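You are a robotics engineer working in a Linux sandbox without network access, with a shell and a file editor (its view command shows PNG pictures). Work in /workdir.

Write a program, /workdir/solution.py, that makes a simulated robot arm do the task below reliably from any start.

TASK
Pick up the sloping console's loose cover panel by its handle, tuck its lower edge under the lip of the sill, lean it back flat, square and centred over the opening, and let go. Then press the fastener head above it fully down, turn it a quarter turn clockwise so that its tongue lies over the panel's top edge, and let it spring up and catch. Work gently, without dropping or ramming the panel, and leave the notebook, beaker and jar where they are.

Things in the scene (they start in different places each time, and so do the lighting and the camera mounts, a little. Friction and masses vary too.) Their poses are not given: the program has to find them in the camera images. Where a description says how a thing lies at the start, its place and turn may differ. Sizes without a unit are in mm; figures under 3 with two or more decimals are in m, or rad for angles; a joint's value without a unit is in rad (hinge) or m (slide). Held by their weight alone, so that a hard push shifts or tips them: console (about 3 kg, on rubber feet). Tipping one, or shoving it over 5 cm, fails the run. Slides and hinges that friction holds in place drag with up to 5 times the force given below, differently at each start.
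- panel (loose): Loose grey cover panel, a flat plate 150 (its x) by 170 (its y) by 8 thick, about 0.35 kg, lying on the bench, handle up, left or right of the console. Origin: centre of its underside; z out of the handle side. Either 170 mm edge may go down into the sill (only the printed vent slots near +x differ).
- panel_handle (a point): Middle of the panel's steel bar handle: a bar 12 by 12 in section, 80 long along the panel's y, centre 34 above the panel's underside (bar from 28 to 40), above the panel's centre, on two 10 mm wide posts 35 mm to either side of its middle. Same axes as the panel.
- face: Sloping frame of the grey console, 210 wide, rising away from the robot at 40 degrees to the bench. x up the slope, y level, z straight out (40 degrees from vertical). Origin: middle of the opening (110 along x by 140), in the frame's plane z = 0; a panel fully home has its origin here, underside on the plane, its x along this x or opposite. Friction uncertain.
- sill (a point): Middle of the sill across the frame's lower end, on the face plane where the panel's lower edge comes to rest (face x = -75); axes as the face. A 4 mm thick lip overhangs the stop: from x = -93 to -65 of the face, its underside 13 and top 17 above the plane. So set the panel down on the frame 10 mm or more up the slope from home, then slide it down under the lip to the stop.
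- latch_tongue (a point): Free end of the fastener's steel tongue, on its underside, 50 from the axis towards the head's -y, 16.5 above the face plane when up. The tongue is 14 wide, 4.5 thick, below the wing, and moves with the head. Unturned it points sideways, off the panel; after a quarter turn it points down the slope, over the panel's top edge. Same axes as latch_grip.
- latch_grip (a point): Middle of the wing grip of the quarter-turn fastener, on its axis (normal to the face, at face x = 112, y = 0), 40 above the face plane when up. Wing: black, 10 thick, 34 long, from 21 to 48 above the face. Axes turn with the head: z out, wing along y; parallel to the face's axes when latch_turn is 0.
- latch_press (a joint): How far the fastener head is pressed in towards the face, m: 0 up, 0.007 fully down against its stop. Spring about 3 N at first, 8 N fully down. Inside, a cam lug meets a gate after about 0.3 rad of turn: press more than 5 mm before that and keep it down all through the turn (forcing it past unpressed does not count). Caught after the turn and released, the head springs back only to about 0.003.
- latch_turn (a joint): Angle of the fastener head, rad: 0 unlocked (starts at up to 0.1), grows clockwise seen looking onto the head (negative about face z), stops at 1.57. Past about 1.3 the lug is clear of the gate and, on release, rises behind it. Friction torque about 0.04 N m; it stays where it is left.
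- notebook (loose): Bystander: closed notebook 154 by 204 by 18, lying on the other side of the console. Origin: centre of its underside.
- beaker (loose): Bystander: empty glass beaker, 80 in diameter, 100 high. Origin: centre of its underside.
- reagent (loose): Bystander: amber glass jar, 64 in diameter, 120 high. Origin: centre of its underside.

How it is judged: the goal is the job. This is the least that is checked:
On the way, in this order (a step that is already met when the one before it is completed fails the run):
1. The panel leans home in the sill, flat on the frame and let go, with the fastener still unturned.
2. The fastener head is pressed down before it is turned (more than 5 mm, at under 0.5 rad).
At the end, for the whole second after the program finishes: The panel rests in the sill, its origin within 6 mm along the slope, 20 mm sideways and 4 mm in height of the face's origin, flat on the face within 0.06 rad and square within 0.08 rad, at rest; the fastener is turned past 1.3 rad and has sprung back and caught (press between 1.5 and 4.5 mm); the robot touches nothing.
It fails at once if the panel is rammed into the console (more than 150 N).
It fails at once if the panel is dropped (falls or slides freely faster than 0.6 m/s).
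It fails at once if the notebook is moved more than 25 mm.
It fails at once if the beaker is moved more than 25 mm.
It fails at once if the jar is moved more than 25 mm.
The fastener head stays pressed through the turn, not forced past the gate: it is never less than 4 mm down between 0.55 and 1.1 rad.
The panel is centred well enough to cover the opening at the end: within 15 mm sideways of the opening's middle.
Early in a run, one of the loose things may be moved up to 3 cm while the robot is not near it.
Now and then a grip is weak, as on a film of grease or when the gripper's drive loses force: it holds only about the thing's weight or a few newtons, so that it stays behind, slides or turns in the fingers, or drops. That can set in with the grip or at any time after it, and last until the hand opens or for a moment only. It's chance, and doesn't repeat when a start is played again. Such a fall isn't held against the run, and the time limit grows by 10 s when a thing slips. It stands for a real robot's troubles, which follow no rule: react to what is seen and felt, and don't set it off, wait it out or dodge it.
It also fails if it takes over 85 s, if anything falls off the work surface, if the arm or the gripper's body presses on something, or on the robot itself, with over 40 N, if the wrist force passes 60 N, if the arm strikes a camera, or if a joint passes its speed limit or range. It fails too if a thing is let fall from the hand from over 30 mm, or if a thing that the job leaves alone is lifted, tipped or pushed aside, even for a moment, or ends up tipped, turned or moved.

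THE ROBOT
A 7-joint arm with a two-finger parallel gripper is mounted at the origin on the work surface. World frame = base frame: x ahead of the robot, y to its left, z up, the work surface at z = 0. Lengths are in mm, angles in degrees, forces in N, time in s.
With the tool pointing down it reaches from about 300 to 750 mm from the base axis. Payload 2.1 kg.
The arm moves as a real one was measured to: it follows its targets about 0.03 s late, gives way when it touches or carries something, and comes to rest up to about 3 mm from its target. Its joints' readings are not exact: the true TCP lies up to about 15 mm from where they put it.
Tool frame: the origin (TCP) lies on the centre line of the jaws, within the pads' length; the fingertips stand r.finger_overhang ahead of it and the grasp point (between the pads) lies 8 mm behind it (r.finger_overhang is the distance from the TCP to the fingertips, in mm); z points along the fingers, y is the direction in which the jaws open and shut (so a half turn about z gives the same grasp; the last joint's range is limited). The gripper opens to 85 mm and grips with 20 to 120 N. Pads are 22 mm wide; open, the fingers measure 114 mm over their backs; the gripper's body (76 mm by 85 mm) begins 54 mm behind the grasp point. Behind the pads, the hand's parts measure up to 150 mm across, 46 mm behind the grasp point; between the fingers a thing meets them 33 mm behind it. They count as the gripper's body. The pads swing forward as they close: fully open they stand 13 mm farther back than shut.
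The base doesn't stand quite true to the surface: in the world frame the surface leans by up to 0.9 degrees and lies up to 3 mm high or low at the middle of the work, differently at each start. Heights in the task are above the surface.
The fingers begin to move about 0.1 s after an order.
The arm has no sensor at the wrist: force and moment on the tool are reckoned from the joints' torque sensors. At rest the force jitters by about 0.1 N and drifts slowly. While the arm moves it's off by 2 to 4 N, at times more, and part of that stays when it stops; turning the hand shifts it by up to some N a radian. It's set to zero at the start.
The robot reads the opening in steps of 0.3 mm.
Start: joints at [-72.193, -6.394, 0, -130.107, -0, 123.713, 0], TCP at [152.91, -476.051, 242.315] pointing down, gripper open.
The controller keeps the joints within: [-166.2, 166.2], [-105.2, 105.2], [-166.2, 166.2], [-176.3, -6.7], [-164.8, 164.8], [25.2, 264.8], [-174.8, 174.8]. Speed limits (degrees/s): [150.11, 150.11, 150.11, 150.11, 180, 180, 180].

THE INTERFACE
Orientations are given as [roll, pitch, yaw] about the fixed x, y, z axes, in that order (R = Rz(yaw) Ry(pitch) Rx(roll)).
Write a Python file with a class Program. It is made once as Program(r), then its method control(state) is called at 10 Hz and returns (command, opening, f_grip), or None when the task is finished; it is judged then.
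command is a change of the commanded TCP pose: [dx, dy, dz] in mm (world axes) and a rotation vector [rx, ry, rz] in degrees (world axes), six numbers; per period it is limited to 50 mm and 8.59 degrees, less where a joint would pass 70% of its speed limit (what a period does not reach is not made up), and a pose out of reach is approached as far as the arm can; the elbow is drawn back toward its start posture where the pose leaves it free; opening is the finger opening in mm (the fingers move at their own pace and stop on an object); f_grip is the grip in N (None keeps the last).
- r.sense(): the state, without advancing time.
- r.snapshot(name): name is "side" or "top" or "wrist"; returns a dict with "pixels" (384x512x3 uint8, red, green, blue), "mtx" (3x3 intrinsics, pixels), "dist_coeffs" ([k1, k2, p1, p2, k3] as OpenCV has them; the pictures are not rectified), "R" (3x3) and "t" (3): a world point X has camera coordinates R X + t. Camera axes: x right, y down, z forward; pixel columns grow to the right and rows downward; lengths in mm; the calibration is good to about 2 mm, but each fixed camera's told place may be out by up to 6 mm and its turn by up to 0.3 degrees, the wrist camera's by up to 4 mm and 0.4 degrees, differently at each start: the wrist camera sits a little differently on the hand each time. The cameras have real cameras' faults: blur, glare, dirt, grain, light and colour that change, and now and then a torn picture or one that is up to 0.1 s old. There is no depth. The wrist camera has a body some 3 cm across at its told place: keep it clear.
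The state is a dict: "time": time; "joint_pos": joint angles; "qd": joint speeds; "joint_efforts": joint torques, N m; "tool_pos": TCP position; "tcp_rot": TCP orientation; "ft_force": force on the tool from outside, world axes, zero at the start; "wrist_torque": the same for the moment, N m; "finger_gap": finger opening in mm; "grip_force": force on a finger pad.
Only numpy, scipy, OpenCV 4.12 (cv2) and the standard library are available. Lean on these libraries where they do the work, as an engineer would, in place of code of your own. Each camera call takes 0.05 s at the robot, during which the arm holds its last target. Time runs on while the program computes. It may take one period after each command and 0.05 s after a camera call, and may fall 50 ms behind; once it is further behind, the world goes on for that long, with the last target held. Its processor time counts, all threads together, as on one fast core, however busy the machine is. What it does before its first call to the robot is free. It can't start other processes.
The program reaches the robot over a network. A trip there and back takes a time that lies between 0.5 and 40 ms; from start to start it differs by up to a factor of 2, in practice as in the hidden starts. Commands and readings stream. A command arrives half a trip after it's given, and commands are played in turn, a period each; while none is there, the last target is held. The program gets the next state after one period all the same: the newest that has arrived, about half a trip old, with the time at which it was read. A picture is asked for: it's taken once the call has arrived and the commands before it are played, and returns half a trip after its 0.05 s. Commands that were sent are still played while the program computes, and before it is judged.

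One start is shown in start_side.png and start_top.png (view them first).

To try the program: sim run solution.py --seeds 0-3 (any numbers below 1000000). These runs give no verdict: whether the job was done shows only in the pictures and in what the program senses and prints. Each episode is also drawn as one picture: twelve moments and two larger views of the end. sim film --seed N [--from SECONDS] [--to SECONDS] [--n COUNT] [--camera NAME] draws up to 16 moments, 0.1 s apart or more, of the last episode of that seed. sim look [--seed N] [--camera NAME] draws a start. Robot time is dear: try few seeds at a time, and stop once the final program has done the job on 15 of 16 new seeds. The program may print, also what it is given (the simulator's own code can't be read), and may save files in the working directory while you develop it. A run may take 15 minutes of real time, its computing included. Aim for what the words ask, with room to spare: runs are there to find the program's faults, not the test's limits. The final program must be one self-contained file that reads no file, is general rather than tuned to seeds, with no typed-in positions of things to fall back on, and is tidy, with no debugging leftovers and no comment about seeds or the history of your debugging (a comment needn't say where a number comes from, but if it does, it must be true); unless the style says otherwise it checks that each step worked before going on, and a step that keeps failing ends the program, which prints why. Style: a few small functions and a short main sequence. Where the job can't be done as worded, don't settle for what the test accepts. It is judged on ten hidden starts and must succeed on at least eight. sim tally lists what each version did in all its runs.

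```bash
cd /workdir; ls -la; sim --help; nproc; python3 -V
```

View /workdir/start_side.png

View /workdir/start_top.png

```text
total 496
drwxr-xr-x  3 agent agent   4096 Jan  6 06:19 .
drwxr-xr-x 23 root  root    4096 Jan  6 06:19 ..
drwxr-xr-x  2 agent agent   4096 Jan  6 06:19 pics
-rw-r--r--  1 agent agent 241824 Jan  1  1970 start_side.png
-rw-r--r--  1 agent agent 248471 Jan  1  1970 start_top.png
usage: sim [-h] {run,look,film,tally} ...

positional arguments:
  {run,look,film,tally}

options:
  -h, --help            show this help message and exit
4
Python 3.13.15
```

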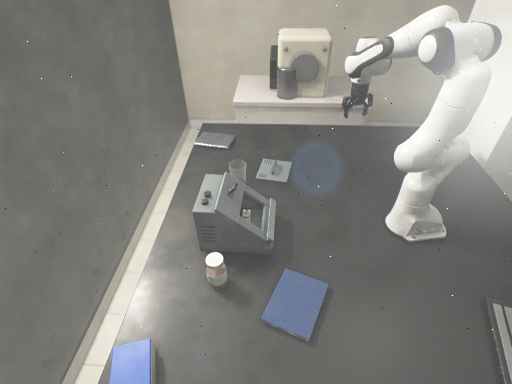

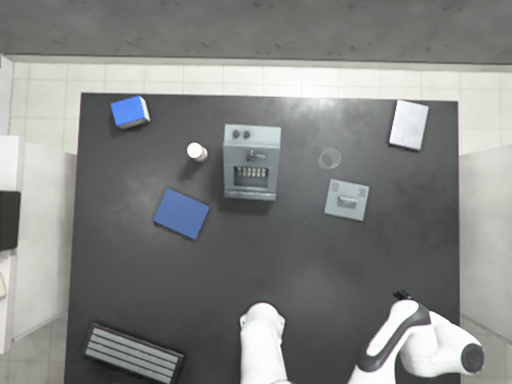

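```bash
cd /workdir; sim run --help; sim look --help; sim film --help; sim tally; ls pics; python3 -c "import cv2,scipy,numpy;print(cv2.__version__,scipy.__version__,numpy.__version__)"; pip list 2>/dev/null
```

```bash
cd /workdir; for s in 1 2 3 4 5 6; do sim look --seed $s --camera top; done; sim look --seed 1 --camera wrist; ls pics
```

```text
usage: sim run [-h] [--seeds SEEDS] [--film] program

positional arguments:
  program

options:
  -h, --help     show this help message and exit
  --seeds SEEDS
  --film
usage: sim look [-h] [--seed SEED] [--camera CAMERA]

options:
  -h, --help       show this help message and exit
  --seed SEED
  --camera CAMERA
usage: sim film [-h] [--seed SEED] [--from START] [--to STOP] [--n N]
                [--camera CAMERA]

options:
  -h, --help       show this help message and exit
  --seed SEED
  --from START
  --to STOP
  --n N
  --camera CAMERA
no runs yet
4.12.0 1.16.1 2.3.5
```

```text
picture: /workdir/pics/look_1.png
picture: /workdir/pics/look_2.png
picture: /workdir/pics/look_3.png
picture: /workdir/pics/look_4.png
picture: /workdir/pics/look_5.png
picture: /workdir/pics/look_6.png
picture: /workdir/pics/look_7.png
look_1.png
look_2.png
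look_3.png
look_4.png
look_5.png
look_6.png
look_7.png
```

```bash
cd /workdir; python3 -c "
import cv2,numpy as np
ims=[cv2.imread(f'pics/look_{i}.png') for i in range(1,8)]
print([i.shape for i in ims])
cv2.imwrite('m.png',np.vstack([np.hstack(ims[:3]),np.hstack(ims[3:6])]))"
```

View /workdir/m.png

View /workdir/pics/look_7.png

```text
[(384, 512, 3), (384, 512, 3), (384, 512, 3), (384, 512, 3), (384, 512, 3), (384, 512, 3), (384, 512, 3)]
```

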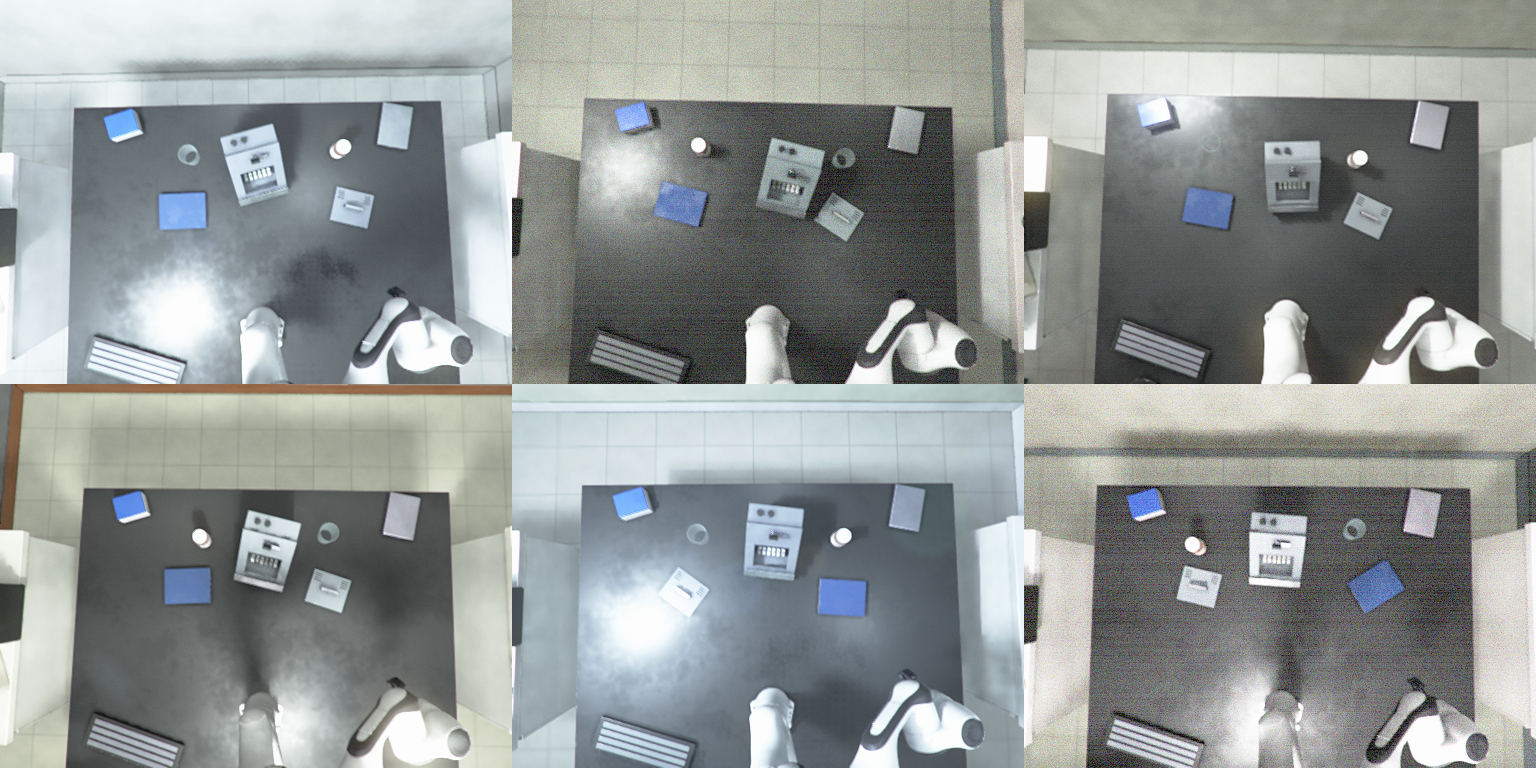

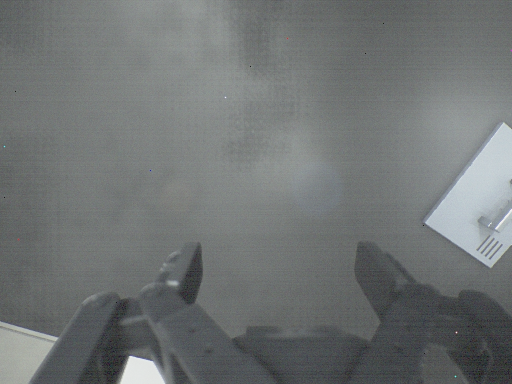

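```bash
cd /workdir; mkdir -p d; cat > probe0.py <<'E'
import numpy as np, pickle
from scipy.spatial.transform import Rotation as Rot
np.set_printoptions(precision=3,suppress=True)
class Program:
    def __init__(s,r):
        s.r=r; print([a for a in dir(r) if not a.startswith('_')], r.finger_overhang)
    def control(s,st):
        print(st)
        o={}
        for n in ('top','side','wrist'):
            o[n]=s.r.snapshot(n); print(n,{k:v for k,v in o[n].items() if k!='pixels'})
        Rt=Rot.from_euler('xyz',st['tcp_rot'],degrees=True).as_matrix()
        c=o['wrist'];R=np.array(c['R']);t=np.array(c['t'])
        print('cam in tool',Rt.T@(-R.T@t-st['tool_pos']),'\n',Rt.T@R.T)
        pickle.dump((o,st),open('d/p0.pkl','wb'))
        return None
E
sim run probe0.py --seeds 1
```

```text
seed 1: ran (1.52 s)
  peaks (forces smoothed over 0.04 s; joint_speed as a share of its limit): {'wrist_N': 0.04, 'joint_speed': 0.0}
  printed:
    ['PlanningError', 'finger_overhang', 'sense', 'snapshot'] 11.0
    {'time': 0.0, 'joint_pos': array([ -72.193,   -6.408,    0.   , -130.215,   -0.003,  123.736,
             -0.   ]), 'qd': array([-0.111, -0.021,  0.138,  0.073,  0.076,  0.093,  0.087]), 'joint_efforts': array([  0.319, -27.24 ,   0.272,  23.591,   0.684,   2.586,   0.11 ]), 'tool_pos': array([ 152.703, -475.439,  241.623]), 'tcp_rot': array([179.997,   0.07 , -72.191]), 'ft_force': array([0., 0., 0.]), 'wrist_torque': array([ 0.003, -0.008,  0.002]), 'grip_force': 0.0, 'finger_gap': 85.39999999999999}
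    top {'mtx': array([[293.384,   0.   , 256.524],
           [  0.   , 293.432, 185.292],
           [  0.   ,   0.   ,   1.   ]]), 'dist_coeffs': array([-0.033,  0.037, -0.   ,  0.   , -0.013]), 'R': array([[-0.02 , -1.   , -0.001],
           [-0.998,  0.02 , -0.06 ],
           [ 0.06 , -0.   , -0.998]]), 't': array([  33.977,  594.701, 1276.333])}
    side {'mtx': array([[312.56 ,   0.   , 259.212],
           [  0.   , 312.12 , 193.892],
           [  0.   ,   0.   ,   1.   ]]), 'dist_coeffs': array([-0.055,  0.062, -0.001,  0.001, -0.021]), 'R': array([[-0.998, -0.067, -0.004],
           [-0.039,  0.633, -0.773],
           [ 0.055, -0.771, -0.635]]), 't': array([ 589.539,  124.741, 1231.672])}
    wrist {'mtx': array([[266.987,   0.   , 255.5  ],
           [  0.   , 270.773, 191.5  ],
           [  0.   ,   0.   ,   1.   ]]), 'dist_coeffs': array([-0.043, -0.001,  0.   ,  0.   ,  0.   ]), 'R': array([[ 0.952,  0.306, -0.001],
           [ 0.293, -0.91 ,  0.294],
           [ 0.089, -0.28 , -0.956]]), 't': array([  15.82 , -515.402,  232.336])}
    cam in tool [ -75.232   15.323 -131.932] 
     [[-0.     0.955  0.295]
     [-1.    -0.001  0.001]
     [ 0.001 -0.295  0.955]]
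1 run
```

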